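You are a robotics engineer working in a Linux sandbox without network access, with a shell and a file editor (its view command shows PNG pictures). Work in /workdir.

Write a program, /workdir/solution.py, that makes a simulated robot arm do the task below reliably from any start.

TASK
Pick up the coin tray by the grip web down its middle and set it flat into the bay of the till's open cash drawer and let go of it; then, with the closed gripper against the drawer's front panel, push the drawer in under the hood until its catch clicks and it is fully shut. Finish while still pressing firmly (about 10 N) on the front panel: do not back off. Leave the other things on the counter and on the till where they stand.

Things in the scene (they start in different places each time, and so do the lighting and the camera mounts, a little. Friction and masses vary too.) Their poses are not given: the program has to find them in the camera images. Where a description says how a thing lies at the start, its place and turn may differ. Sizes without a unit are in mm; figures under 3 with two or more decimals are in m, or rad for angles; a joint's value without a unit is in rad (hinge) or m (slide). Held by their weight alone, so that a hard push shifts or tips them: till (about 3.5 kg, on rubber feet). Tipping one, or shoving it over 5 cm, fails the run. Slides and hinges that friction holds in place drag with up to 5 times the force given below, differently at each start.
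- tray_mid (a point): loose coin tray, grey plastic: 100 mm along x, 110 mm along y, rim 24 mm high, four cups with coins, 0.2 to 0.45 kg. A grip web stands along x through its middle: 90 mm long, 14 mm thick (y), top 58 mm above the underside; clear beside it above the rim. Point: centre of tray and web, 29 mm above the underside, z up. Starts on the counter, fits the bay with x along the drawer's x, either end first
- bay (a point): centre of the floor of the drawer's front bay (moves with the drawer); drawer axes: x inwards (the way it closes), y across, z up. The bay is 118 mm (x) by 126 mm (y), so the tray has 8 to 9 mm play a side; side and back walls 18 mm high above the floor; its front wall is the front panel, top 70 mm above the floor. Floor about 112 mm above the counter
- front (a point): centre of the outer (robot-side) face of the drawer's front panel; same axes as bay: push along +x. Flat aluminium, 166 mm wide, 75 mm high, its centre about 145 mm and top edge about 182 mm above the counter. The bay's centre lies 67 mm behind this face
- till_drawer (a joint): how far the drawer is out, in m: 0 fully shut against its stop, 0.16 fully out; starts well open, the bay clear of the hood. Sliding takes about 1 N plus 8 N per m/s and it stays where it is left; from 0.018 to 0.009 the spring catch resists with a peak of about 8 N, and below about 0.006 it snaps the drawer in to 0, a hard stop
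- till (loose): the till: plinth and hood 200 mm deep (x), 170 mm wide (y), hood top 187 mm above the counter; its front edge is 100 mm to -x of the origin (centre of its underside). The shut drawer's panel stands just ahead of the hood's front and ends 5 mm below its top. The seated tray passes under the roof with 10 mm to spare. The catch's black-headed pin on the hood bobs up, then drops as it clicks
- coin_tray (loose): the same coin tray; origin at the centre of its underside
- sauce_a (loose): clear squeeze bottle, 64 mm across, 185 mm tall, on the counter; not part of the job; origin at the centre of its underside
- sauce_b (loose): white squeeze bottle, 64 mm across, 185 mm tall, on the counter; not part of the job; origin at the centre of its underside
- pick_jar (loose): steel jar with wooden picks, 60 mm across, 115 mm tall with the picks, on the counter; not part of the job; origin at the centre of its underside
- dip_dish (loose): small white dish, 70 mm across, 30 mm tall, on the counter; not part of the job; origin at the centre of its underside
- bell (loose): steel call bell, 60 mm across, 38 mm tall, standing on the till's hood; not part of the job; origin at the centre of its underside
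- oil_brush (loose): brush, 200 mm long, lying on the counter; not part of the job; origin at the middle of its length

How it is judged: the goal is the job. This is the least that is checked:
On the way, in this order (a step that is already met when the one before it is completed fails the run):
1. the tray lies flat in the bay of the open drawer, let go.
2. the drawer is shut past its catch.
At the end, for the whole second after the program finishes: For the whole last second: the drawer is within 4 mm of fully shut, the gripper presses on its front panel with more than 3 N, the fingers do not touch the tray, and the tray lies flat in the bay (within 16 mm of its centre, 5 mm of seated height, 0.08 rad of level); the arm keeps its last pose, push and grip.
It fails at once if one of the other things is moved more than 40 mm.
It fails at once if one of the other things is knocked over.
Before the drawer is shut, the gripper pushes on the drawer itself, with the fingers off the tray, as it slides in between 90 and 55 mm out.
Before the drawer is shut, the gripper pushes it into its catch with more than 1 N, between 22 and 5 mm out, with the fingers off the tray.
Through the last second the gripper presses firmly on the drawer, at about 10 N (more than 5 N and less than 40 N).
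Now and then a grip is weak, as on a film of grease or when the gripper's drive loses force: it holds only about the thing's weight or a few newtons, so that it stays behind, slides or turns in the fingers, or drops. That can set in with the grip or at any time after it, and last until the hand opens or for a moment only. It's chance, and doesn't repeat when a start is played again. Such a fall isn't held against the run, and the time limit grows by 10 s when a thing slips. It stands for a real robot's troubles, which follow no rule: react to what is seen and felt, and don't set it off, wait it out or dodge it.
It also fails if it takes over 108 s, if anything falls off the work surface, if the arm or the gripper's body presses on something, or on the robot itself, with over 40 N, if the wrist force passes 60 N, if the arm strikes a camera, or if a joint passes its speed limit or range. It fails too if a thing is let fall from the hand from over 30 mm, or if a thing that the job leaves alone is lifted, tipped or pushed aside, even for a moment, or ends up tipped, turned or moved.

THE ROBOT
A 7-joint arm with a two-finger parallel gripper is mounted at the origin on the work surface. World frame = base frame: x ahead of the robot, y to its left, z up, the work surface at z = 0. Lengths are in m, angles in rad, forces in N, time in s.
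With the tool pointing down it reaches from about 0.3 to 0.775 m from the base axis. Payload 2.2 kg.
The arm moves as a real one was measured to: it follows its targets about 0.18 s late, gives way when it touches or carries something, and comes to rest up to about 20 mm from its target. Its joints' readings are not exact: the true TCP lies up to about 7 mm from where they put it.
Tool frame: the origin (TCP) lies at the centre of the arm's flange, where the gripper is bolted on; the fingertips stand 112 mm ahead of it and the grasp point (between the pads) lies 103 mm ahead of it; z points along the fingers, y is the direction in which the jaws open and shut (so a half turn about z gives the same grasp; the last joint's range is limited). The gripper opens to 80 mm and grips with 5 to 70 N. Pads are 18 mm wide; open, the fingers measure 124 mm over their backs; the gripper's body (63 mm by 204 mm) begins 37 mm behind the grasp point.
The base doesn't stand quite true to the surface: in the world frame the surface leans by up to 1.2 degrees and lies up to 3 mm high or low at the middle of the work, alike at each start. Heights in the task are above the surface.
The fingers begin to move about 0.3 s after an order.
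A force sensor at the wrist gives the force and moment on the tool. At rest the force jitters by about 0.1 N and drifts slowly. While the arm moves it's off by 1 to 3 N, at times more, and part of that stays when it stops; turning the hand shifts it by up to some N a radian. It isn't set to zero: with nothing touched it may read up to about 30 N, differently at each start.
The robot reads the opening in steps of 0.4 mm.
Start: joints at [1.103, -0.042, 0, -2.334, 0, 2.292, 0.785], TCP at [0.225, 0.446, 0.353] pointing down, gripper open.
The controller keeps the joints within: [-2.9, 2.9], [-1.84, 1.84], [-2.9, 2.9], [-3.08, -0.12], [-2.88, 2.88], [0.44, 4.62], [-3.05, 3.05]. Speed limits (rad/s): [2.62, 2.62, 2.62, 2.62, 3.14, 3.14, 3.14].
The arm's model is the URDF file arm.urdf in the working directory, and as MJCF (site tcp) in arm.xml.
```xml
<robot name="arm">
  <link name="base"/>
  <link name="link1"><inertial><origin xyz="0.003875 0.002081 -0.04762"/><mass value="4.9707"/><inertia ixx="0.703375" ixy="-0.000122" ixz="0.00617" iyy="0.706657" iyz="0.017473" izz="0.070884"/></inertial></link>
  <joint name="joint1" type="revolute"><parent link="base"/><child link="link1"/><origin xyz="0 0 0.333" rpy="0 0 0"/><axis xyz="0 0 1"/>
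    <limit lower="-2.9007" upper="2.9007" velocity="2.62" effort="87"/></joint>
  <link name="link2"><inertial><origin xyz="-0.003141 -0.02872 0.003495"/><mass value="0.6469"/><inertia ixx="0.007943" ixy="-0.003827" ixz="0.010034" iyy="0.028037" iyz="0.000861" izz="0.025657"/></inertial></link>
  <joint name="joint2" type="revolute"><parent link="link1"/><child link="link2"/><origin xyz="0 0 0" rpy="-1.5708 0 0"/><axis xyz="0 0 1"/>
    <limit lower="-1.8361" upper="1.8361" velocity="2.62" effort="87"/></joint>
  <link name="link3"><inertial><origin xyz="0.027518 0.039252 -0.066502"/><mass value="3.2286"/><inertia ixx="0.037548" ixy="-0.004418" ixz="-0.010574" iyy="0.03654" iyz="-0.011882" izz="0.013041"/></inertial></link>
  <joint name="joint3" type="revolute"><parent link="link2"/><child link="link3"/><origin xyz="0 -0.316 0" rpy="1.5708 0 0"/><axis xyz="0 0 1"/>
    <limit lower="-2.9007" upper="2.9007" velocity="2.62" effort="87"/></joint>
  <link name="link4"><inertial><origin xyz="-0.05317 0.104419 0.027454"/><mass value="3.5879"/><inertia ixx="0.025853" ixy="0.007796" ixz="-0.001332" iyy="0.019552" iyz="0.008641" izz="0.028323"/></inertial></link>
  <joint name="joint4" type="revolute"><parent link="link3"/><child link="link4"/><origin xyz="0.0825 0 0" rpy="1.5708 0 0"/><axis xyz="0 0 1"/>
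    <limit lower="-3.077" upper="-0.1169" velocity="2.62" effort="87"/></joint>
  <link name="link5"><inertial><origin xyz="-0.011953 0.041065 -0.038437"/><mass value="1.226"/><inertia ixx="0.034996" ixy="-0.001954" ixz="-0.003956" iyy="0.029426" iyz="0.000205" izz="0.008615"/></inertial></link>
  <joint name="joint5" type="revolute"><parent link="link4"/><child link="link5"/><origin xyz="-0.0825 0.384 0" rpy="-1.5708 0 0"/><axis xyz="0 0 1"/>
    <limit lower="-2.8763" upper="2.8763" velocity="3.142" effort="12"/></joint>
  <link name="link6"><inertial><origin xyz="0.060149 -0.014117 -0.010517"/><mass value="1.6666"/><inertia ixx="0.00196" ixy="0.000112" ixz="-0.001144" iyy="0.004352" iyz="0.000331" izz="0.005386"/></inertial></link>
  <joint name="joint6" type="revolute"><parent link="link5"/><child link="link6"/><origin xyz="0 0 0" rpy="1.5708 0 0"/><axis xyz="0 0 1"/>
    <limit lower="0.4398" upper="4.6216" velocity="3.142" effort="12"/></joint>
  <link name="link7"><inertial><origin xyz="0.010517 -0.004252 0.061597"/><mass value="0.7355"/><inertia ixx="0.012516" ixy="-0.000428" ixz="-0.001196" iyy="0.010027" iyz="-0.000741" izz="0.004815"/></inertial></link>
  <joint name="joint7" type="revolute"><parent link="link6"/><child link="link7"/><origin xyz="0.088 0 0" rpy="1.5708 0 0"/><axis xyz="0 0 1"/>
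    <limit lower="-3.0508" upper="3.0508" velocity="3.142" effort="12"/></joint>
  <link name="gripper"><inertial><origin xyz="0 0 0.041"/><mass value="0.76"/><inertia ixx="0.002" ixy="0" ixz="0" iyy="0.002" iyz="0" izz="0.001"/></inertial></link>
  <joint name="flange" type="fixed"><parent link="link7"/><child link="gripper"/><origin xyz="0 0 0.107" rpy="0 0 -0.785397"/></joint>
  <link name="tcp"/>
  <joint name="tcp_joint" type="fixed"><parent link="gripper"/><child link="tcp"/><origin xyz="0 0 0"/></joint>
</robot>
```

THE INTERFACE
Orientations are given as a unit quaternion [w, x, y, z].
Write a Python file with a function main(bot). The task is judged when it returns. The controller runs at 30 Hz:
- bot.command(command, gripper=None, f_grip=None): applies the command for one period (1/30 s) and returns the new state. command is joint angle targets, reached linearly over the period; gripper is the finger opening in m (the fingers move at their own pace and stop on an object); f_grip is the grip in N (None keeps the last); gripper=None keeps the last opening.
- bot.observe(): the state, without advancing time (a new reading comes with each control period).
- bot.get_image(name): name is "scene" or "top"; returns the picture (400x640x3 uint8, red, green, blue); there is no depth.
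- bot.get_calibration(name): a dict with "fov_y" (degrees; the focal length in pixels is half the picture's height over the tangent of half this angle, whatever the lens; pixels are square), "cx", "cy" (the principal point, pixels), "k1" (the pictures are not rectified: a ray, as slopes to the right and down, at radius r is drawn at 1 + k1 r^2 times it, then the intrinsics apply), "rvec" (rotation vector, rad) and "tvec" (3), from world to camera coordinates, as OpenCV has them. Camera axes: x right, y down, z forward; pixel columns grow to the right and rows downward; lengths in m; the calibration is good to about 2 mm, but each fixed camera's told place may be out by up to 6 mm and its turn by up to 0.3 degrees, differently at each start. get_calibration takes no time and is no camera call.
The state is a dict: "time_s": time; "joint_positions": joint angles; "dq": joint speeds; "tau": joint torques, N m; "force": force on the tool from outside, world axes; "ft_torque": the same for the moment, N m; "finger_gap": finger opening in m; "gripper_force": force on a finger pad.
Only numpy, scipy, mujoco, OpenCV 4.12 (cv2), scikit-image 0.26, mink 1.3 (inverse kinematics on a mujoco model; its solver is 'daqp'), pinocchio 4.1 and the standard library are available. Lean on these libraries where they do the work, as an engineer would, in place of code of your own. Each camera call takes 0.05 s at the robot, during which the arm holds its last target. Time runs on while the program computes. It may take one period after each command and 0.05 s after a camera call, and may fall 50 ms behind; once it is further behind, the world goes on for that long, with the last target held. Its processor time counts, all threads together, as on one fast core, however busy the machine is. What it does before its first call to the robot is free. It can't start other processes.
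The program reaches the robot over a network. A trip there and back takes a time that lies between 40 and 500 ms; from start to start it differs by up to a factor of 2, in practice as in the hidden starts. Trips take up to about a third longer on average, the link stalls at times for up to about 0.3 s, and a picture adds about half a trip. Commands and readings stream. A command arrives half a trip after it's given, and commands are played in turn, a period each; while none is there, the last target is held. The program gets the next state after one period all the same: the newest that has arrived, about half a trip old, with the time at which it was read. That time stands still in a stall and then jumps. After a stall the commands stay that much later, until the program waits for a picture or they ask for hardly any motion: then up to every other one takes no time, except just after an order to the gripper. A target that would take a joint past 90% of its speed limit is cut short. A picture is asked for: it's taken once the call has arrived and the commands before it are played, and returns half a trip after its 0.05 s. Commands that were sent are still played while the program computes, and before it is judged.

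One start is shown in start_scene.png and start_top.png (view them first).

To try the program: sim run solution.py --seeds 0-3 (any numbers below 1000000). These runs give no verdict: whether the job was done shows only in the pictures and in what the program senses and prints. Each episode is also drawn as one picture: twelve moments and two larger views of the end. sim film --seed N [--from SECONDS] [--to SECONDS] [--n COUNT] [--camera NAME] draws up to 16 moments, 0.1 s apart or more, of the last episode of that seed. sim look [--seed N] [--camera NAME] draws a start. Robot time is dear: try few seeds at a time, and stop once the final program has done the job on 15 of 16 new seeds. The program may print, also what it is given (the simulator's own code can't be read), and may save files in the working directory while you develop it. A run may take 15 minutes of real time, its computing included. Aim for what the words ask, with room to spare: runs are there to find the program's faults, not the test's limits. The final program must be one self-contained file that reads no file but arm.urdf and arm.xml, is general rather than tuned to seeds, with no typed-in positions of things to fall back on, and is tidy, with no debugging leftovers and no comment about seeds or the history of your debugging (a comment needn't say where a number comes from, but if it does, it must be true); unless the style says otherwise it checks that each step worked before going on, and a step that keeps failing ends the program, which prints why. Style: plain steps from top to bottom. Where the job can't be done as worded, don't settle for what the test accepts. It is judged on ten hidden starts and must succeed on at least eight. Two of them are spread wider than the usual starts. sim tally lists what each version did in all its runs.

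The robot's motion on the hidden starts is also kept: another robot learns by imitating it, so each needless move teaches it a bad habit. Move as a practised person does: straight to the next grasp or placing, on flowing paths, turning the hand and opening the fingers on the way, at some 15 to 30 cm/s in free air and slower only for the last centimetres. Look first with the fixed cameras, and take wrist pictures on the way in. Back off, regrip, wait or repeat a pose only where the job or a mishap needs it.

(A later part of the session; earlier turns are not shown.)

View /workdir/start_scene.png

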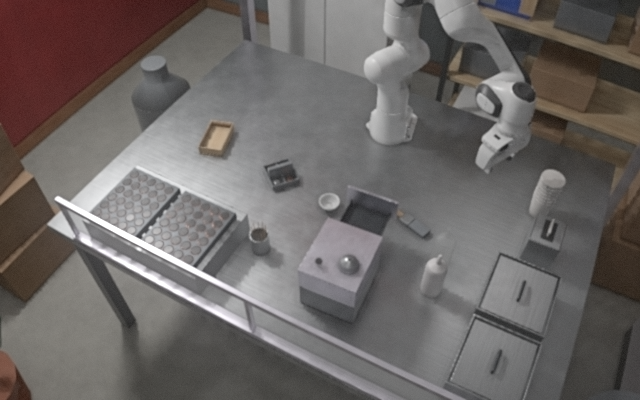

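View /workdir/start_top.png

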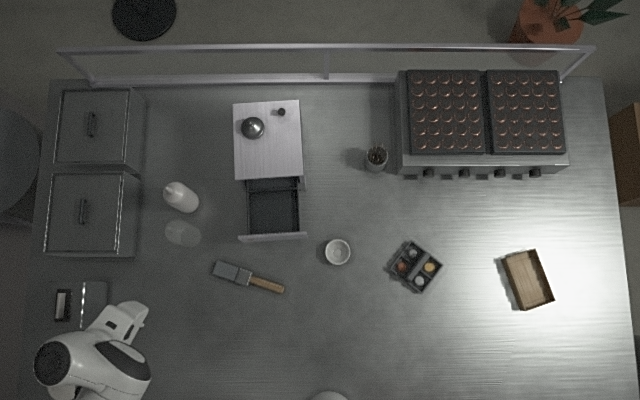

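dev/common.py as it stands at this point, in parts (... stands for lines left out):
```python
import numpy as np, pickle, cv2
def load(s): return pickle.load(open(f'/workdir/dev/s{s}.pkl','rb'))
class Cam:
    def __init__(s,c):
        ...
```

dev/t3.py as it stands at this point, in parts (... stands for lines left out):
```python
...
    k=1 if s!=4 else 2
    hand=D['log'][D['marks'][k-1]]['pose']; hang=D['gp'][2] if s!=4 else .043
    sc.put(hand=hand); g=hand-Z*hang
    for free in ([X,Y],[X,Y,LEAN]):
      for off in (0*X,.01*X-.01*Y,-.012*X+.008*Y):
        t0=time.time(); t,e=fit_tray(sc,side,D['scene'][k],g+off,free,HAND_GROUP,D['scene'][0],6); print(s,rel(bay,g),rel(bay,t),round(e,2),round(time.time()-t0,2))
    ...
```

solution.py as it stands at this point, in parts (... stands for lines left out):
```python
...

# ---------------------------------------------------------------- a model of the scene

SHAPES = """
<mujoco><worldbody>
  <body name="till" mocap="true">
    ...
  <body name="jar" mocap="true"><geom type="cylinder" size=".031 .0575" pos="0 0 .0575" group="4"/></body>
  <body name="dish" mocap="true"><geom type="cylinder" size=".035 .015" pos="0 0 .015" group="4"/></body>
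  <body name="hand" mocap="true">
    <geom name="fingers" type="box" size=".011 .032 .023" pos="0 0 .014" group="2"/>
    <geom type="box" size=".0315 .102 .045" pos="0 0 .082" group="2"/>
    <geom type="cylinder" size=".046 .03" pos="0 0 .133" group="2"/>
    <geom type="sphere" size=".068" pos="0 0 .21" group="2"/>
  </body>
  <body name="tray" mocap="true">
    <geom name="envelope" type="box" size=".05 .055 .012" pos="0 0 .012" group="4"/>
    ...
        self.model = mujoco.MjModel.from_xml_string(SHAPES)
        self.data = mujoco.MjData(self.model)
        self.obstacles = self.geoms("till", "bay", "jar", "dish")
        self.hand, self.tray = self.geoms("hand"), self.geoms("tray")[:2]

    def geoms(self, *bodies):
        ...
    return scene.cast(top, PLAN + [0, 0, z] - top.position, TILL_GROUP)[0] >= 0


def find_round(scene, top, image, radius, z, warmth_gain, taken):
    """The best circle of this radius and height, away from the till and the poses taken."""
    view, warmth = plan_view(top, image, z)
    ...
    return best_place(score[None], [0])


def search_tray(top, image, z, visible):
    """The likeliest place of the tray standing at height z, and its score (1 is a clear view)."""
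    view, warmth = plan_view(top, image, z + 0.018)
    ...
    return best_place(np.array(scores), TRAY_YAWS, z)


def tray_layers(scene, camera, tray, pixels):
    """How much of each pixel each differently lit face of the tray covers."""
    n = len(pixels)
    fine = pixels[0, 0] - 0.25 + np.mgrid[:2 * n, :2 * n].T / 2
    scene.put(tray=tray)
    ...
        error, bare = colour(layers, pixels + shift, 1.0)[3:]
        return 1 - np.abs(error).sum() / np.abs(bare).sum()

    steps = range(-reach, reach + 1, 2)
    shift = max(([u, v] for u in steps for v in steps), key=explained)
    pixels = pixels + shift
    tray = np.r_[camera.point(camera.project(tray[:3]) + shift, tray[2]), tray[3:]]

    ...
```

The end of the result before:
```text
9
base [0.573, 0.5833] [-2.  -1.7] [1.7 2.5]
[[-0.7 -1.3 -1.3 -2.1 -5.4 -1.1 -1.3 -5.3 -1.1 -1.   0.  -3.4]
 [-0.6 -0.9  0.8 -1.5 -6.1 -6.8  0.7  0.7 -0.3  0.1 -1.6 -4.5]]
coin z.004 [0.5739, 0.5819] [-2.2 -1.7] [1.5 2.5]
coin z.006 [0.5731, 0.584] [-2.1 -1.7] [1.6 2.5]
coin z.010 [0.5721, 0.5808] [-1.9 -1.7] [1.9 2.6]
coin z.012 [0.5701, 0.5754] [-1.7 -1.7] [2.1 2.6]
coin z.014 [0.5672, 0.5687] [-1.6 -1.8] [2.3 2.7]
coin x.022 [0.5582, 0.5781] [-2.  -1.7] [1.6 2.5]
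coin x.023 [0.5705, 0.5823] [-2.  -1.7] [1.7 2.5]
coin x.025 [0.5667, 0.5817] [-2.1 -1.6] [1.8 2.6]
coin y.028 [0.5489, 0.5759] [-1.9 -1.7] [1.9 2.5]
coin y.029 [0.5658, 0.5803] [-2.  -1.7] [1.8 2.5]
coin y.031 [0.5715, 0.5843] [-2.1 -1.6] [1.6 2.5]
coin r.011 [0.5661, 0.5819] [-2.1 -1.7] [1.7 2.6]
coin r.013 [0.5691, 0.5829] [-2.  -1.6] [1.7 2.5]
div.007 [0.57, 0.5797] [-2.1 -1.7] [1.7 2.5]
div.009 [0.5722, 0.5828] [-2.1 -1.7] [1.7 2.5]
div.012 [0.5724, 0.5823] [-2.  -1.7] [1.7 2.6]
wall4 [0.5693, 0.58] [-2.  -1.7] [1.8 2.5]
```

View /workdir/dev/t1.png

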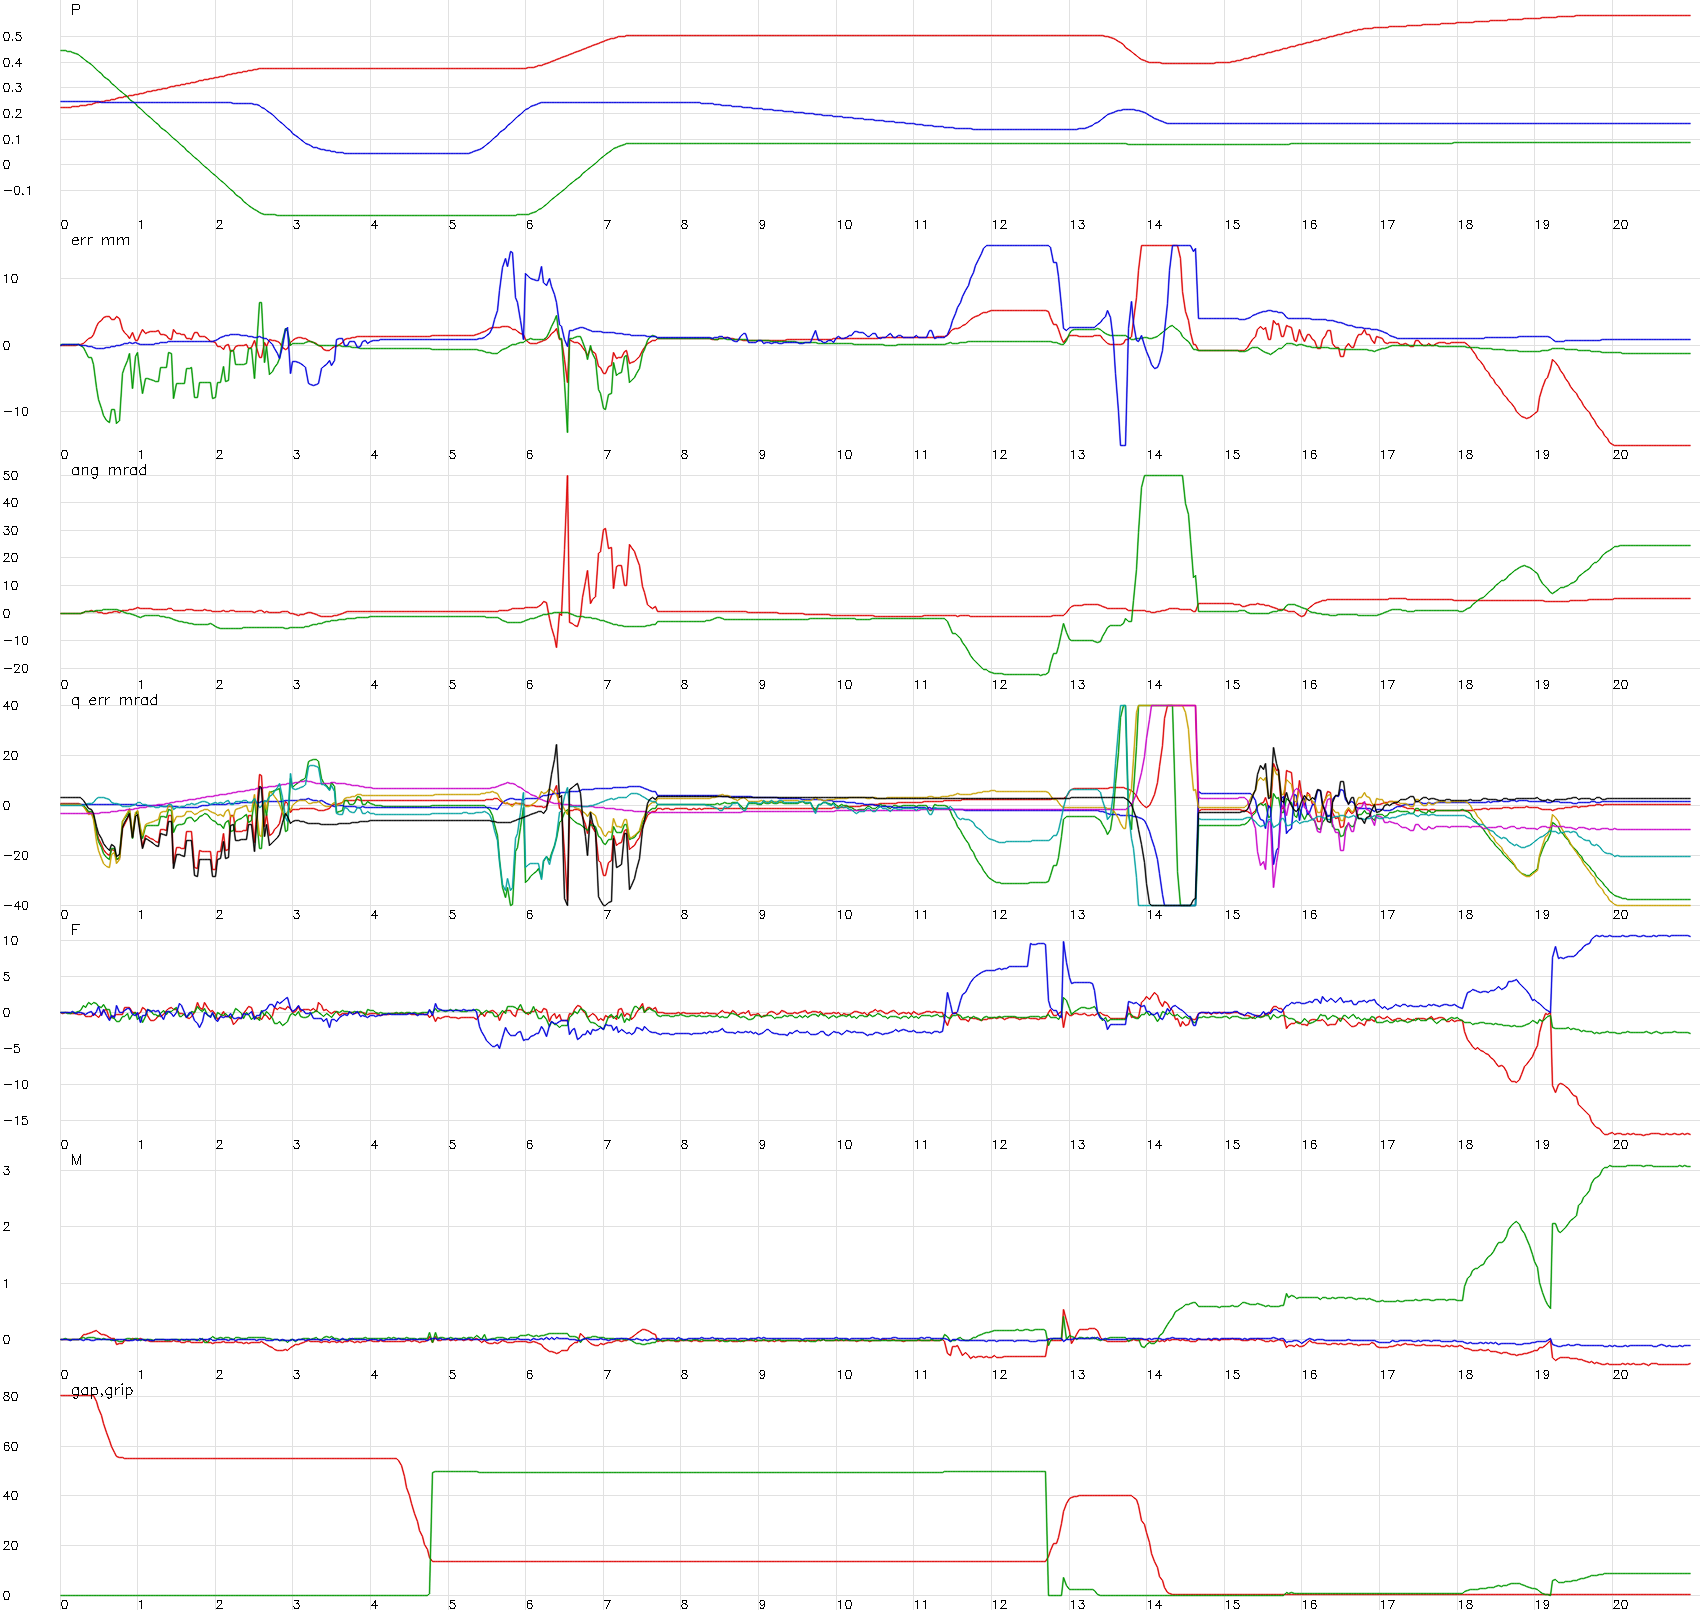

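```bash
cd /workdir; python - <<'E'
s=open('solution.py').read()
def rep(a,b):
    global s
    assert s.count(a)==1,(a,s.count(a)); s=s.replace(a,b)
rep('''    <geom name="fingers" type="box" size=".011 .032 .023" pos="0 0 .014" group="2"/>
    <geom type="box" size=".0315 .102 .045" pos="0 0 .082" group="2"/>
    <geom type="cylinder" size=".046 .03" pos="0 0 .133" group="2"/>
    <geom type="sphere" size=".068" pos="0 0 .21" group="2"/>
''','''    <geom name="open_fingers" type="box" size=".011 .05 .023" pos="0 0 .014" group="4"/>
    <geom name="gripper_envelope" type="box" size=".0315 .102 .045" pos="0 0 .082" group="4"/>
    <geom name="flange" type="cylinder" size=".046 .03" pos="0 0 .133" group="4"/>
    <geom name="wrist" type="sphere" size=".068" pos="0 0 .21" group="4"/>
    <geom name="fingers" type="box" size=".008 .02 .023" pos="0 0 .016" group="2"/>
    <geom name="gripper" type="box" size=".018 .1 .033" pos="0 0 .074" group="2"/>
''')
rep('self.geoms("hand"), self','self.geoms("hand")[:4], self')
rep('''SHAPES = """''','''# Group 4 only takes up room; the other groups are what the cameras see.
SHAPES = """''')
a=s.index('def find_round('); b=s.index('def search_tray(')
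s=s[:a]+'''def circle_scores(camera, image, radius, z):
    """For each cell: how well a rim shows around it, and how warm and streaky its inside is."""
    view, warmth = plan_view(camera, image, z)
    x, y = template_axes(radius + 0.01)
    r, angle = np.hypot(x, y), 2 * np.arctan2(y, x)
    ring, disc = inside(abs(r - radius) - 0.003), inside(r - 0.7 * radius)
    ring, disc = ring / ring.sum(), disc / disc.sum()
    edges = edge_field(view)
    rim = correlate(edges[0], ring * np.cos(angle)) + correlate(edges[1], ring * np.sin(angle))
    return rim, correlate(warmth, disc - ring), correlate(abs(view - cv2.blur(view, (3, 3))), disc)


def find_jar_and_dish(scene, top, image, tray):
    """The two things that may stand near the tray. One that is not there is put out of the way."""
    def distance(pose):
        return np.linalg.norm(PLAN[..., :2] - pose[:2], axis=-1)

    def best(scores, least, z, allowed):
        pose, score = best_place((scores * allowed * ~hidden_by_till(scene, top, z))[None], [0])
        return pose if score > least else pose - Z

    near = (distance(tray) > 0.095) & (distance(tray) < 0.4)
    rim, warmth, streaks = circle_scores(top, image, 0.028, 0.07)
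    jar = best(rim + 3 * np.minimum(warmth, 0.07) + 8 * np.minimum(streaks, 0.06), 0.95, 0.07, near)
    rim = circle_scores(top, image, 0.034, 0.03)[0]
    return jar, best(rim, 0.45, 0.03, near & (distance(jar) > 0.06) & (distance(tray) < 0.3))


'''+s[b:]
rep('''    steps = range(-reach, reach + 1, 2)
    shift = max(([u, v] for u in steps for v in steps), key=explained)
''','''    def likeness(shift):
        level, warmth = sample(channels, pixels + shift)[used].T
        warmth = (warmth - np.median(warmth)) / (level + 20)
        coins = layers[used][:, WARM_COINS]
        return explained(shift) + np.minimum(warmth @ coins / (coins.sum(0) + 1), 0.25).sum() * 1.5

    steps = range(-reach, reach + 1, 2)
    shift = max(([u, v] for u in steps for v in steps), key=likeness)
''')
rep('''def tray_layers(scene''','''WARM_COINS = [8, 10]


def tray_layers(scene''')
rep('''covers."""
    n = len''','''covers.

    The layers are the web's three sides, the floor, the walls' three sides and the four coins.
    """
    n = len''')
s+='''

def find_tray(scene, top, image, bay):
    """The tray's pose, on the drawer or else on the counter."""
    x, y = np.moveaxis((PLAN - bay[:3]) @ rotation(bay).as_matrix(), -1, 0)[:2]
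    places = [(BAY_FLOOR, (abs(x - 0.01) < 0.08) & (abs(y) < 0.085), None),
              (0.0, ~hidden_by_till(scene, top, 0.018), TILL_GROUP)]
    for z, visible, cover in places:
        tray, score = search_tray(top, image, z, visible)
        if score > (0.3 if cover else 0.5):
            tray, share = fit_tray(scene, top, image, tray, [X, Y, YAW], cover)
            if share > 0.28:
                return tray
    return None


def is_seated(tray, bay):
    """Whether all four corners of the tray are within the bay's walls."""
    corners = place(tray, [(x, y, 0) for x in (-0.05, 0.05) for y in (-0.055, 0.055)])
    reach = np.abs((corners - bay[:3]) @ rotation(bay).as_matrix()).max(0)
    return tray[2] > 0.1 and reach[0] < 0.059 + 0.002 and reach[1] < 0.063 + 0.002


# ---------------------------------------------------------------- moving

BLEND = np.hanning(17)[1:-1] / np.hanning(17).sum()


def steps_between(start, end, speed):
    """Evenly spaced poses, one per control period."""
    change = end - start
    seconds = max(np.linalg.norm(change[:3]) / speed, np.abs(change[3:]).max() / TURN_RATE)
    return np.linspace(start, end, int(np.ceil(seconds / DT)) + 1)[1:]


class Arm:
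    """Streams joint targets that take the hand along straight lines with rounded corners.

    The arm's controller is a soft spring, so the torque that a motion needs (inertia, damping,
    friction, sag, load) is added to each target as a stretch of that spring.
    """
    JOINT_SPRING, TOOL_SPRING = np.diag([40, 30, 50, 25, 35, 25, 10]), np.repeat([400, 15], 3)
    JOINT_DAMPER, TOOL_DAMPER = np.diag([4, 6, 5, 5, 3, 2, 1]), np.repeat([37, 2], 3)
    FRICTION = np.array([0.72, 1.05, 0.85, 1.0, 0.5, 0.56, 0.5])
    SAG = np.array([-0.15, -1.65, 0, 1.05, 0, 0.04, 0])

    def __init__(self, bot):
        self.model = mujoco.MjModel.from_xml_path("arm.xml")
        self.model.opt.gravity[:] = 0
        self.data = mujoco.MjData(self.model)
        self.solver = mink.Configuration(self.model)
        self.reach = mink.FrameTask("tcp", "site", 1.0, 0.5, lm_damping=1.0)
        self.posture = mink.PostureTask(self.model, [0, 0, 0.02, 0, 0.015, 0, 0], gain=0.03)
        self.posture.set_target(np.zeros(7))
        self.limits = [mink.ConfigurationLimit(self.model, min_distance_from_limits=0.07)]
        self.bot, self.state = bot, bot.observe()
        self.opening, self.load = None, 0.0
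        self.goal = self.pose()
        self.recent = deque([self.goal] * len(BLEND), len(BLEND))
        self.q, self.dq, self.sliding = self.state["joint_positions"], np.zeros(7), np.zeros(7)

    def pose(self, q=None):
        """The hand's pose, by default as last measured."""
        self.data.qpos[:] = self.state["joint_positions"] if q is None else q
        mujoco.mj_kinematics(self.model, self.data)
        turn = BASE_TURN.T @ self.data.site_xmat[0].reshape(3, 3)
        point = BASE_TURN.T @ (self.data.site_xpos[0] - BASE_SHIFT) + turn[:, 2] * FLANGE_TO_GRASP
        yaw = np.arctan2(turn[0, 1], -turn[1, 1])
        lean = np.arctan2(-turn[0, 2] * np.cos(yaw) - turn[1, 2] * np.sin(yaw), -turn[2, 2])
        return np.array([*point, yaw, lean])

    def joints_for(self, pose, q):
        """Joint angles for a pose that is close to the one at q."""
        turn = BASE_TURN @ rotation(pose).as_matrix() * [1, -1, -1]
        flange = BASE_SHIFT + BASE_TURN @ pose[:3] - turn[:, 2] * FLANGE_TO_GRASP
        self.reach.set_target(
            mink.SE3.from_rotation_and_translation(mink.SO3.from_matrix(turn), flange))
        self.solver.update(q)
        for _ in range(2):
            change = mink.solve_ik(self.solver, [self.reach, self.posture], 1.0, "daqp", 1e-6,
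                                   limits=self.limits)
            self.solver.integrate_inplace(change, 1.0)
        return self.solver.q.copy()

    def can_follow(self, waypoints):
        q, start = self.q, self.goal
        for waypoint in waypoints:
            for pose in np.linspace(start, waypoint, 9)[1:]:
                q = self.joints_for(pose, q)
            if np.linalg.norm((self.pose(q) - waypoint)[:3]) > 0.002:
                return False
            start = waypoint
        return True

    def step(self):
        self.recent.append(self.goal)
        q = self.joints_for(BLEND @ self.recent, self.q)
        dq = (q - self.q) / DT
        data, jacobian = self.data, np.zeros((6, 7))
        data.qpos[:], data.qvel[:], data.qacc[:] = self.q, (dq + self.dq) / 2, (dq - self.dq) / DT
        mujoco.mj_inverse(self.model, data)
        mujoco.mj_jacSite(self.model, data, jacobian[:3], jacobian[3:], 0)
        self.sliding = np.clip(self.sliding + np.clip((q - self.q) / 0.001, -0.5, 0.5), -1, 1)
        spring = self.JOINT_SPRING + jacobian.T * self.TOOL_SPRING @ jacobian
        damper = self.JOINT_DAMPER + jacobian.T * self.TOOL_DAMPER @ jacobian
        torque = (data.qfrc_inverse + damper @ data.qvel + self.FRICTION * self.sliding
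                  + self.SAG + jacobian[2] * self.load)
        target = np.clip(self.q + np.linalg.solve(spring, torque),
                         self.model.jnt_range[:, 0] + 0.02, self.model.jnt_range[:, 1] - 0.02)
        self.q, self.dq = q, dq
        self.state = self.bot.command(target, self.opening, GRIP)

    def follow(self, poses, until):
        """Stream the poses. Returns True if `until` came true first."""
        for self.goal in poses:
            self.step()
            if until and until():
                return True
        return False

    def move(self, pose, speed=FAST, until=None):
        """Head for a pose; the next move, or a hold, rounds off the end of this one."""
        return self.follow(steps_between(self.goal, pose, speed), until)

    def hold(self, seconds, until=None):
        return self.follow([self.goal] * round(seconds / DT), until)

    def settle(self, until=None):
        return self.hold(len(BLEND) * DT, until)

    def back_to(self, pose):
        """Drop what is left of a slow move and turn back to a pose close by."""
        self.recent.extend([BLEND @ self.recent] * len(BLEND))
        self.goal = pose

    def look(self, name):
        image = self.bot.get_image(name)
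        self.state = self.bot.observe()
        return image

    @property
    def force(self):
        return self.state["force"]

    @property
    def gap(self):
        return self.state["finger_gap"]

    def is_empty(self):
        return self.gap < WEB - 0.005

    def grip_is_weak(self):
        return self.state["gripper_force"] < GRIP / 2


# ---------------------------------------------------------------- planning

def path_clearance(scene, waypoints, tray=None):
    """Least clearance along the rounded path; a tray is carried on from the first waypoint."""
    poses = np.vstack([waypoints[0]] * len(BLEND)
                      + [steps_between(a, b, FAST) for a, b in zip(waypoints, waypoints[1:])]
                      + [waypoints[-1]] * len(BLEND))
    poses = np.lib.stride_tricks.sliding_window_view(poses, len(BLEND), axis=0)[::3] @ BLEND
    if tray is None:
        return min(scene.clearance(pose) for pose in poses)
    offset = rotation(waypoints[0]).inv().apply(tray[:3] - waypoints[0][:3])
    return min(scene.clearance(pose, np.r_[place(pose, offset), (tray + pose - waypoints[0])[3:]])
               for pose in poses)


def plan_route(scene, low, high, tray=None):
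    """Waypoints from a grasp up to a pose at travel height, as direct as the room allows."""
    distance = np.linalg.norm((high - low)[:2]) + 1e-6
    back = heading(low) * np.sin(low[4]) + Z * np.cos(low[4])
    routes = [[low, low + back * rise, at_height(low + (high - low) * min(run / distance, 1), TRAVEL),
               high] for rise, run in ((0.08, 0.14), (0.12, 0.09), (0.16, 0.04))]
    routes.append([low, low + back * 0.1, at_height(low + back * 0.1, TRAVEL), high])
    for turn in np.radians(np.arange(0, 360, 45)):
        aside = low + Z * 0.045 + heading(low, turn) * 0.06
        routes.append([low, low + Z * 0.045, aside, at_height(aside, TRAVEL), high])
    wanted = min(0.025, scene.clearance(low, tray) - 0.003)
    scored = []
    for route in routes:
        # The last stretch with the tray crosses the drawer, by design with little room.
        room = path_clearance(scene, route, tray)
        if room >= (wanted if tray is None else min(wanted, MARGIN)):
            return route, room
        scored.append((route, room))
    return max(scored, key=lambda item: item[1])


def grasp_at(tray, shift, lean=0.0):
    return tray + heading(tray) * shift + Z * GRASP_HEIGHT + LEAN * lean


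def plan_grasp(scene, tray, over_bay):
    """An upright grasp from which the tray can be carried off, or None."""
    grasps = [grasp_at(tray, shift) for shift in (0, 0.009, -0.009, 0.017, -0.017, 0.025, -0.025)]
    rooms = [min(scene.clearance(grasp), 0.02) for grasp in grasps]
    grasp, room = grasps[np.argmax(rooms)], max(rooms)
    if room >= MARGIN and (tray[2] > 0.1 or plan_route(scene, grasp, over_bay, tray)[1] > 0.004):
        return grasp
    return None


def plan_pull(scene, arm, tray):
    """For a tray too close to the drawer or the jar: a leaning grasp and a pull into the open."""
    options = []
    for lean in (0.3, -0.3, 0.55, -0.55, 0.8, -0.8, 1.0, -1.0):
        for shift in (0.012, 0.028):
            grasp = grasp_at(tray, np.copysign(shift, lean), lean)
            options.append((min(scene.clearance(grasp), 0.018) - 0.004 * abs(lean), grasp))
    pulls = [heading(tray, turn) * length for turn in np.radians(np.arange(0, 360, 30))
             for length in (0.04, 0.07, 0.10, 0.13)]
    pulls = [pull for pull in pulls if 0.33 < np.linalg.norm((tray + pull)[:2]) < 0.6
             and scene.clearance(grasp_at(tray + pull, 0), tray + pull) > 0.02
             and scene.clearance(grasp_at(tray + pull, 0) + Z * 0.1, tray + pull + Z * 0.1) > 0.02]
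    pulls.sort(key=np.linalg.norm)
    for _, grasp in sorted(options, key=lambda option: -option[0]):
        room = min(scene.clearance(grasp, tray) - 0.003, MARGIN)
        if room < 0.002:
            continue
        route, route_room = plan_route(scene, grasp, at_height(arm.goal, TRAVEL))
        if route_room < room or not arm.can_follow(route[::-1]):
            continue
        for pull in pulls:
            if (path_clearance(scene, [grasp, grasp + pull], tray) >= room
                    and arm.can_follow(route[::-1] + [grasp + pull])):
                return grasp, pull
    raise Failure("the hand has no room to reach the tray's web")


# ---------------------------------------------------------------- the steps of the job

def reach_for(arm, scene, grasp):
    """Bring the open fingers down on either side of the web."""
    arm.opening = OPEN
    route = plan_route(scene, grasp, at_height(arm.goal, max(arm.goal[2], TRAVEL)))[0]
    for waypoint in route[:0:-1]:
        arm.move(waypoint)
    arm.move(grasp + (arm.goal - grasp) * 0.03 / np.linalg.norm((arm.goal - grasp)[:3]), 0.2)
    unloaded = arm.force[2]

    def blocked():
        return arm.force[2] - unloaded > 8

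    if arm.move(grasp, 0.08, blocked) or arm.hold(0.2, blocked):
        arm.back_to(arm.pose() + Z * 0.03)
        raise Mishap("the hand met something on its way down to the web")


def close_on_web(arm):
    """Close the fingers. Returns the hand's measured pose."""
    arm.opening = 0.0
    arm.hold(2.0, lambda: not arm.grip_is_weak() or arm.is_empty())
    if abs(arm.gap - WEB) > 0.003:
        raise Mishap("the fingers did not close on the web")
    if arm.grip_is_weak():
        raise Mishap("the grip is weak", tray_stayed=True)
    return arm.pose()


def let_go(arm, opening):
    arm.opening, arm.load = opening, 0.0
    if not arm.hold(2.0, lambda: arm.gap > WEB + 0.003):
        raise Failure("the fingers do not open")


def pull_clear(arm, scene, tray):
    """Slide the tray into the open. Returns where it then is, with the fingers still astride."""
    grasp, pull = plan_pull(scene, arm, tray)
    reach_for(arm, scene, grasp)
    close_on_web(arm)
    arm.load = TRAY_WEIGHT
    if (arm.move(grasp + pull / 2 + Z * 0.005, 0.12, arm.is_empty)
            or arm.move(grasp + pull, 0.12, arm.is_empty) or arm.hold(0.3, arm.is_empty)):
        raise Mishap("the tray slipped while being pulled clear")
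    let_go(arm, OPEN)
    return tray + pull


def carry(arm, scene, tray, grasp, over_bay):
    """Lift the gripped tray and bring it over the bay."""
    route = plan_route(scene, grasp, over_bay, tray)[0] if tray[2] < 0.1 else [grasp, over_bay]
    arm.load = TRAY_WEIGHT

    def slipping():
        return arm.is_empty() or (arm.grip_is_weak() and arm.pose()[2] < grasp[2] + 0.04)

    if not (any(arm.move(waypoint, until=slipping) for waypoint in route[1:])
            or arm.settle(slipping)):
        return
    barely_lifted = arm.pose()[2] < grasp[2] + 0.04
    if not barely_lifted:
        raise Mishap("the tray fell from the fingers")
    arm.settle()
    if not arm.is_empty():
        arm.move(route[1], until=arm.is_empty)
        arm.move(grasp, 0.1, arm.is_empty)
        arm.settle(arm.is_empty)
    raise Mishap("the tray slipped as it was lifted", tray_stayed=True)


def line_up(arm, scene, side, backdrop, bay, held_at):
    """Look at the tray in the hand. Returns the hand's pose that centres it over the bay."""
    image = arm.look("scene")
    hand = arm.pose()
    scene.put(hand=hand)
    expected = hand + heading(hand) * held_at[0] + Z * held_at[1]
    seen, share = fit_tray(scene, side, image, expected, [X, Y], HAND_GROUP, backdrop, reach=8)
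    if arm.is_empty():
        raise Mishap("the tray fell from the fingers")
    if share < 0.2:
        print("The tray is hard to make out over the bay; going by feel.")
        seen = expected
    return arm.goal + (bay - seen) * (X + Y)


def lower_into_bay(arm, over_bay, hang):
    """Set the tray on the bay's floor. If an edge catches, lift and shift away from it."""
    arm.move(over_bay - Z * 0.004, 0.05)
    unloaded, unloaded_torque = arm.force, arm.state["ft_torque"]

    def stopped():
        return arm.force[2] - unloaded[2] > 4.5 or arm.is_empty()

    for _ in range(4):
        stages = ((PANEL_TOP - 0.004, 0.045), (WALL_TOP + 0.005, 0.09), (BAY_FLOOR - 0.002, 0.045))
        landed = (any(arm.move(at_height(over_bay, z + hang), speed, stopped) for z, speed in stages)
                  or arm.settle(stopped))
        if arm.is_empty():
            raise Mishap("the tray fell from the fingers")
        underside = arm.pose()[2] - hang
        if underside < BAY_FLOOR + 0.011 or not landed:
            arm.back_to(at_height(over_bay, max(underside, BAY_FLOOR) + hang - 0.001))
            return
        print(f"The tray caught {1000 * (underside - BAY_FLOOR):.0f} mm above the bay's floor.")
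        moment = (arm.state["ft_torque"] - unloaded_torque
                  + np.cross([0, 0, FLANGE_TO_GRASP + hang], arm.force - unloaded))
        away = X * moment[1] - Y * moment[0]
        if underside > PANEL_TOP - 0.01:
            hang, away = hang + np.clip(underside - PANEL_TOP, 0, 0.025), heading(over_bay)
        arm.back_to(arm.pose())
        arm.move(at_height(over_bay, HOVER + hang), 0.15)
        over_bay = at_height(over_bay + 0.008 * away / np.linalg.norm(away), HOVER + hang)
        arm.move(over_bay, 0.03)
    raise Failure("the tray keeps catching on the edge of the bay")


def before_panel(bay):
    return bay - heading(bay) * (BAY_TO_FRONT + PUSH_GAP) + Z * PUSH_HEIGHT + LEAN * PUSH_LEAN


def go_before_panel(arm, bay):
    """Up out of the bay, over the panel and down in front of it, closing the fingers on the way."""
    end = before_panel(bay)
    crossing = PANEL_TOP + GRASP_TO_TIP + 0.03
    arm.move(at_height(arm.goal, crossing), 0.2)
    above = at_height(end, crossing) - LEAN * PUSH_LEAN * 0.3
    arm.move((arm.goal + above) / 2, 0.22)
    arm.opening = 0.0
    arm.move(above, 0.22)
    arm.move(end, 0.16)
    arm.settle()


def withdraw(arm, scene, bay):
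    """After a mishap: take the open hand up and to where the top camera sees past it."""
    arm.opening, arm.load = OPEN, 0.0
    arm.hold(1.5, lambda: arm.gap > OPEN - 0.02)
    end = at_height(before_panel(bay), TRAVEL)
    for waypoint in plan_route(scene, arm.goal, end)[0][1:]:
        arm.move(waypoint)
    arm.settle()


def push_shut(arm, till, bay):
    """Push the drawer in through its catch and end pressing on the panel."""
    inwards = heading(bay)
    shut = before_panel(till + inwards * SHUT_BAY) + inwards * (PUSH_GAP - GRASP_TO_TIP)
    unloaded = arm.force

    def push():
        return (unloaded - arm.force) @ inwards[:3]

    def out():
        return (shut - arm.pose()) @ inwards

    if arm.move(shut - inwards * 0.032, 0.11, lambda: push() > 16):
        arm.back_to(arm.pose())
        raise Failure("the drawer is blocked")

    # The catch shows as a rise above the sliding drag; past it the hand runs on to the stop.
    drag, catch_at = [], None
    for _ in range(round(8 / DT)):
        if out() > 0.028:
            drag.append(push())
        elif catch_at is None and push() > np.median(drag[-10:] or 0) + 3.5:
            catch_at = out()
        if catch_at is not None and catch_at - out() > 0.009 and out() < 0.01:
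            break
        if push() > 22:
            arm.back_to(arm.pose())
            raise Failure("the drawer does not pass its catch")
        speed = 0.035 if (shut - arm.goal) @ inwards > -0.006 else 0.008
        arm.goal = arm.goal + inwards * speed * DT
        arm.step()
    else:
        raise Failure("the catch did not click")

    steady = 0.0
    for _ in range(round(8 / DT)):
        lack = PRESS - push()
        steady = steady + DT if abs(lack) < 1.5 else 0.0
        if steady > 0.5:
            print(f"The drawer is shut; pressing on it with {push():.1f} N.")
            return
        if not steady:
            arm.goal = arm.goal + inwards * np.clip(lack, -6, 6) * 0.0009 * DT
        arm.step()
    raise Failure(f"the press on the panel does not settle ({push():.1f} N)")


def do_job(bot):
    scene, arm = Scene(), Arm(bot)

    # 1. Find the till, its drawer, the tray and what stands near it.
    top, side = Camera(bot.get_calibration("top")), Camera(bot.get_calibration("scene"))
    image, backdrop = arm.look("top"), arm.look("scene")
    till = find_till(top, image, side, backdrop)
    bay = find_bay(top, image, till)
    scene.put(till=till, bay=bay)
    tray = find_tray(scene, top, image, bay)
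    if tray is None:
        raise Failure("the tray was not found")
    jar, dish = find_jar_and_dish(scene, top, image, tray)
    scene.put(jar=jar, dish=dish)

    for _ in range(5):
        try:
            # 2. Grip the web, first pulling the tray clear if the hand has no room above it.
            tray[3] = nearest_half_turn(tray[3], bay[3])
            grasp = plan_grasp(scene, tray, bay + Z * TRAVEL)
            if grasp is None:
                tray = pull_clear(arm, scene, tray)
                grasp = grasp_at(tray, 0)
                arm.move(grasp, 0.08)
                arm.hold(0.2)
            else:
                reach_for(arm, scene, grasp)
            hang = close_on_web(arm)[2] - tray[2]

            # 3. Carry it over the bay, look at how it hangs, set it down and let go.
            shift = (grasp - tray) @ heading(tray)
            carry(arm, scene, tray, grasp, bay + heading(bay) * shift + Z * (HOVER + hang))
            lower_into_bay(arm, line_up(arm, scene, side, backdrop, bay, (-shift, -hang)), hang)
            let_go(arm, EASED)
            go_before_panel(arm, bay)
        except Mishap as mishap:
            print(f"Mishap: {mishap}.")
            if mishap.tray_stayed:
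                arm.opening, arm.load = OPEN, 0.0
                arm.hold(1.5, lambda: arm.gap > OPEN - 0.01)
                continue
            withdraw(arm, scene, bay)

        # 4. See that the tray lies in the bay, or else where it is.
        image = arm.look("top")
        bay = find_bay(top, image, till)
        scene.put(bay=bay)
        tray = find_tray(scene, top, image, bay)
        if tray is None:
            raise Failure("the tray is not upright on the counter or in the drawer")
        if is_seated(tray, bay):
            break
        print("The tray is not in the bay; picking it up again.")
    else:
        raise Failure("the tray could not be set into the bay in five tries")

    # 5. Push the drawer shut with the closed fingers and keep pressing.
    if arm.opening > 0:
        arm.opening = 0.0
        arm.move(before_panel(bay), 0.16)
        arm.settle()
        arm.hold(0.4)
    push_shut(arm, till, bay)


def main(bot):
    try:
        do_job(bot)
    except Failure as why:
        print(f"Stopped: {why}.")
'''
open('solution.py','w').write(s)
E
cd dev; sed -i 's/for free in (\[X,Y\],\[X,Y,LEAN\])/for free in ([X,Y],)/; s/D\[.scene.\]\[0\],6)/D["scene"][0],8)/g' t3.py; OMP_NUM_THREADS=1 python t3.py
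cat > t5.py <<'E'
import sys,os; sys.path.insert(0,'/workdir'); sys.path.insert(0,'/workdir/dev'); os.chdir('/workdir')
from solution import *
from common import load
import time,pickle
np.set_printoptions(precision=3,suppress=True,linewidth=180)
R=pickle.load(open('dev/poses.pk','rb')); sc=Scene()
cal=dict(load(0)['cal_top']); 
for k in ('rvec','tvec'): cal[k]=np.mean([load(s)['cal_top'][k] for s in range(12)],0)
class Bot:
    def observe(s): return dict(joint_positions=np.array([1.103,-.035,0,-2.334,0,2.292,.785]),force=np.zeros(3))
    def command(s,q,*a): s.c.append(q); s.r.append(arm.q); return s.observe()
for s,(till,bay,tr,jar,dish) in R.items():
    if s<100: d=load(s); top=Camera(d['cal_top']); im=d['top'][0]
    else: top=Camera(cal); im=cv2.imread(f'dev/looks/{s}.png')[...,::-1].copy()
    sc.put(till=till,bay=bay); t2=find_tray(sc,top,im,bay)
    if t2 is None or np.linalg.norm((t2-tr)[:3])>.012: print(s,'TRAY',t2,tr)
    jar,dish=find_jar_and_dish(sc,top,im,tr); sc.put(jar=jar,dish=dish)
    b=Bot(); b.c=[];b.r=[]; arm=Arm(b); tr[3]=nearest_half_turn(tr[3],bay[3]); t0=time.time()
    g=plan_grasp(sc,tr,bay+Z*TRAVEL); msg=''
    if g is None:
        try: g,p=plan_pull(sc,arm,tr); msg=f'PULL lean {g[4]} room {sc.clearance(g):.3f} {p[:2]}'; t1=time.time(); reach_for(arm,sc,g); arm.move(g+p,.12); tr=tr+p; g=grasp_at(tr,0); arm.move(g,.08)
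        except Failure as e: print(s,e); continue
    else: t1=time.time(); reach_for(arm,sc,g)
    sh=(g-tr)@heading(tr); t2=time.time(); r,room=plan_route(sc,g,bay+Z*TRAVEL+heading(bay)*sh,tr); t3=time.time(); arm.settle()
    for w in r[1:]: arm.move(w)
    arm.settle(); arm.move(at_height(arm.goal,.155),.08); arm.settle(); go_before_panel(arm,bay); arm.move(arm.goal+heading(bay)*.17,.11)
    v=np.abs(np.diff(b.r,axis=0)).max(0)*30; vc=np.abs(np.diff(b.c,axis=0)).max(0)*30
    if msg or abs(sh)>.001 or room<.012 or v.max()>1.9 or s<6: print(s,msg,f'shift {sh:.3f} hand {sc.clearance(g):.3f} route {len(r)} rise {(r[1]-r[0])[2]:.2f} room {room:.3f} t {t1-t0:.2f} {t3-t2:.2f}',v.round(1),vc.max().round(1),np.min(b.r,0)[3].round(2))
E
OMP_NUM_THREADS=1 python t5.py
```

```text
0 [ 0.8  0.9  0.3 -0. ] [-1.3  0.5  0.3 -0. ] 0.41 0.09
0 [ 0.8  0.9  0.3 -0. ] [-3.1 -0.2  0.3 -0. ] 0.41 0.09
0 [ 0.8  0.9  0.3 -0. ] [-1.4  0.9  0.3 -0. ] 0.41 0.09
  truth [ 7.1  5.3 -0.5  0. ] 0.68 0.46 hand moved [-0.4 -1.2 -0.2  0.1] drawer moved [2. 0. 0. 0.]
1 [-3.8  4.5 -0.2 -0.1] [-16.6  12.7  -0.2  -0.1] 0.38 0.09
1 [-3.8  4.5 -0.2 -0.1] [-17.5  12.6  -0.2  -0.1] 0.26 0.08
1 [-3.8  4.5 -0.2 -0.1] [-15.6  12.9  -0.2  -0.1] 0.44 0.08
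  truth [-3.  16.5 -4.9  0. ] 0.8 0.33 hand moved [-108.1   -2.8    0.3  -22.8] drawer moved [0. 0. 0. 0.]
3 [-0.5 -0.3  0.2 -0.2] [-1.2  1.7  0.2 -0.2] 0.52 0.09
3 [-0.5 -0.3  0.2 -0.2] [-1.1  2.3  0.2 -0.2] 0.51 0.09
3 [-0.5 -0.3  0.2 -0.2] [-1.3  2.   0.2 -0.2] 0.57 0.09
  truth [ 5.2 -2.9 -1.8  0. ] 0.71 0.58 hand moved [ 0.  -0.2 -0.  -0.2] drawer moved [ 5. -0.  0.  0.]
7 [0.8 1.2 0.1 0. ] [-9.   5.1  0.1  0. ] 0.6 0.09
7 [0.8 1.2 0.1 0. ] [-9.   5.   0.1  0. ] 0.51 0.1
7 [0.8 1.2 0.1 0. ] [-9.1  5.   0.1  0. ] 0.6 0.09
  truth [-1.4 -0.9 -0.2  0. ] 0.82 0.39 hand moved [ 1.2 -0.6 -0.1 -0.7] drawer moved [ 1. -0.  0.  0.]
4 [ 2.6  0.9  0.3 -0.5] [-19.9  23.9   0.3  -0.5] 0.18 0.09
4 [ 2.6  0.9  0.3 -0.5] [-44.1  -0.4   0.3  -0.5] 0.09 0.09
4 [ 2.6  0.9  0.3 -0.5] [-22.8  36.1   0.3  -0.5] 0.23 0.09
0  shift 0.000 hand 0.040 route 5 rise 0.04 room 0.015 t 0.01 0.01 [0.7 0.7 0.3 0.8 1.2 0.7 1.1] 1.3 -2.8
1  shift 0.000 hand 0.040 route 4 rise 0.10 room 0.016 t 0.01 0.00 [0.7 0.8 0.1 1.1 0.1 0.9 1.8] 1.9 -2.77
2  shift 0.000 hand 0.040 route 4 rise 0.08 room 0.014 t 0.00 0.00 [0.7 0.7 0.4 1.  1.4 0.8 1.5] 1.5 -2.82
3  shift 0.000 hand 0.040 route 4 rise 0.12 room 0.016 t 0.00 0.00 [0.8 0.8 0.4 1.1 0.8 0.9 1.4] 1.5 -2.88
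4  shift 0.000 hand 0.040 route 4 rise 0.08 room 0.016 t 0.00 0.00 [0.7 0.8 0.3 0.9 1.4 0.7 1.1] 1.4 -2.8
5  shift 0.000 hand 0.040 route 5 rise 0.04 room 0.015 t 0.02 0.02 [0.7 0.7 0.2 0.8 1.1 0.7 1. ] 1.2 -2.78
10 PULL lean 0.3 room 0.027 [-0.068 -0.018] shift 0.000 hand 0.039 route 5 rise 0.04 room 0.014 t 0.04 0.01 [0.8 0.8 0.6 1.  1.2 1.4 1. ] 1.6 -2.89
103 the hand has no room to reach the tray's web
121 PULL lean -0.3 room 0.035 [-0.021 -0.034] shift 0.000 hand 0.024 route 4 rise 0.16 room 0.013 t 0.02 0.00 [1.4 0.9 1.4 1.  2.3 1.  2.4] 2.6 -2.98
124  shift -0.017 hand 0.026 route 4 rise 0.08 room 0.013 t 0.00 0.00 [0.7 0.8 0.1 1.1 0.1 1.  0.3] 1.2 -2.97
128  shift -0.025 hand 0.013 route 4 rise 0.08 room 0.012 t 0.00 0.00 [0.7 0.7 0.3 0.9 1.4 0.7 1.7] 1.7 -2.79
135 PULL lean -0.3 room 0.032 [-0.051 -0.048] shift 0.000 hand 0.040 route 4 rise 0.10 room 0.016 t 0.02 0.00 [1.9 0.8 2.2 1.  3.9 0.9 3.8] 4.5 -2.92
137 PULL lean -0.55 room 0.023 [-0.064 -0.027] shift 0.000 hand 0.026 route 4 rise 0.10 room 0.015 t 0.03 0.00 [2.  1.6 2.1 1.1 5.1 1.4 5.1] 5.8 -2.95
162 PULL lean -0.8 room 0.031 [-0.023 -0.033] shift 0.000 hand 0.031 route 4 rise 0.16 room 0.016 t 0.03 0.00 [4.8 4.2 7.9 1.3 9.5 4.4 5.9] 36.0 -3.01
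167  shift -0.025 hand 0.026 route 5 rise 0.04 room 0.016 t 0.02 0.01 [0.8 0.7 0.6 1.  1.1 0.9 1.7] 1.8 -2.91
173 PULL lean 0.3 room 0.017 [-0.003 -0.04 ] shift 0.000 hand 0.038 route 4 rise 0.10 room 0.016 t 0.05 0.01 [0.7 0.8 0.3 1.1 0.6 1.  0.9] 1.3 -2.9
```

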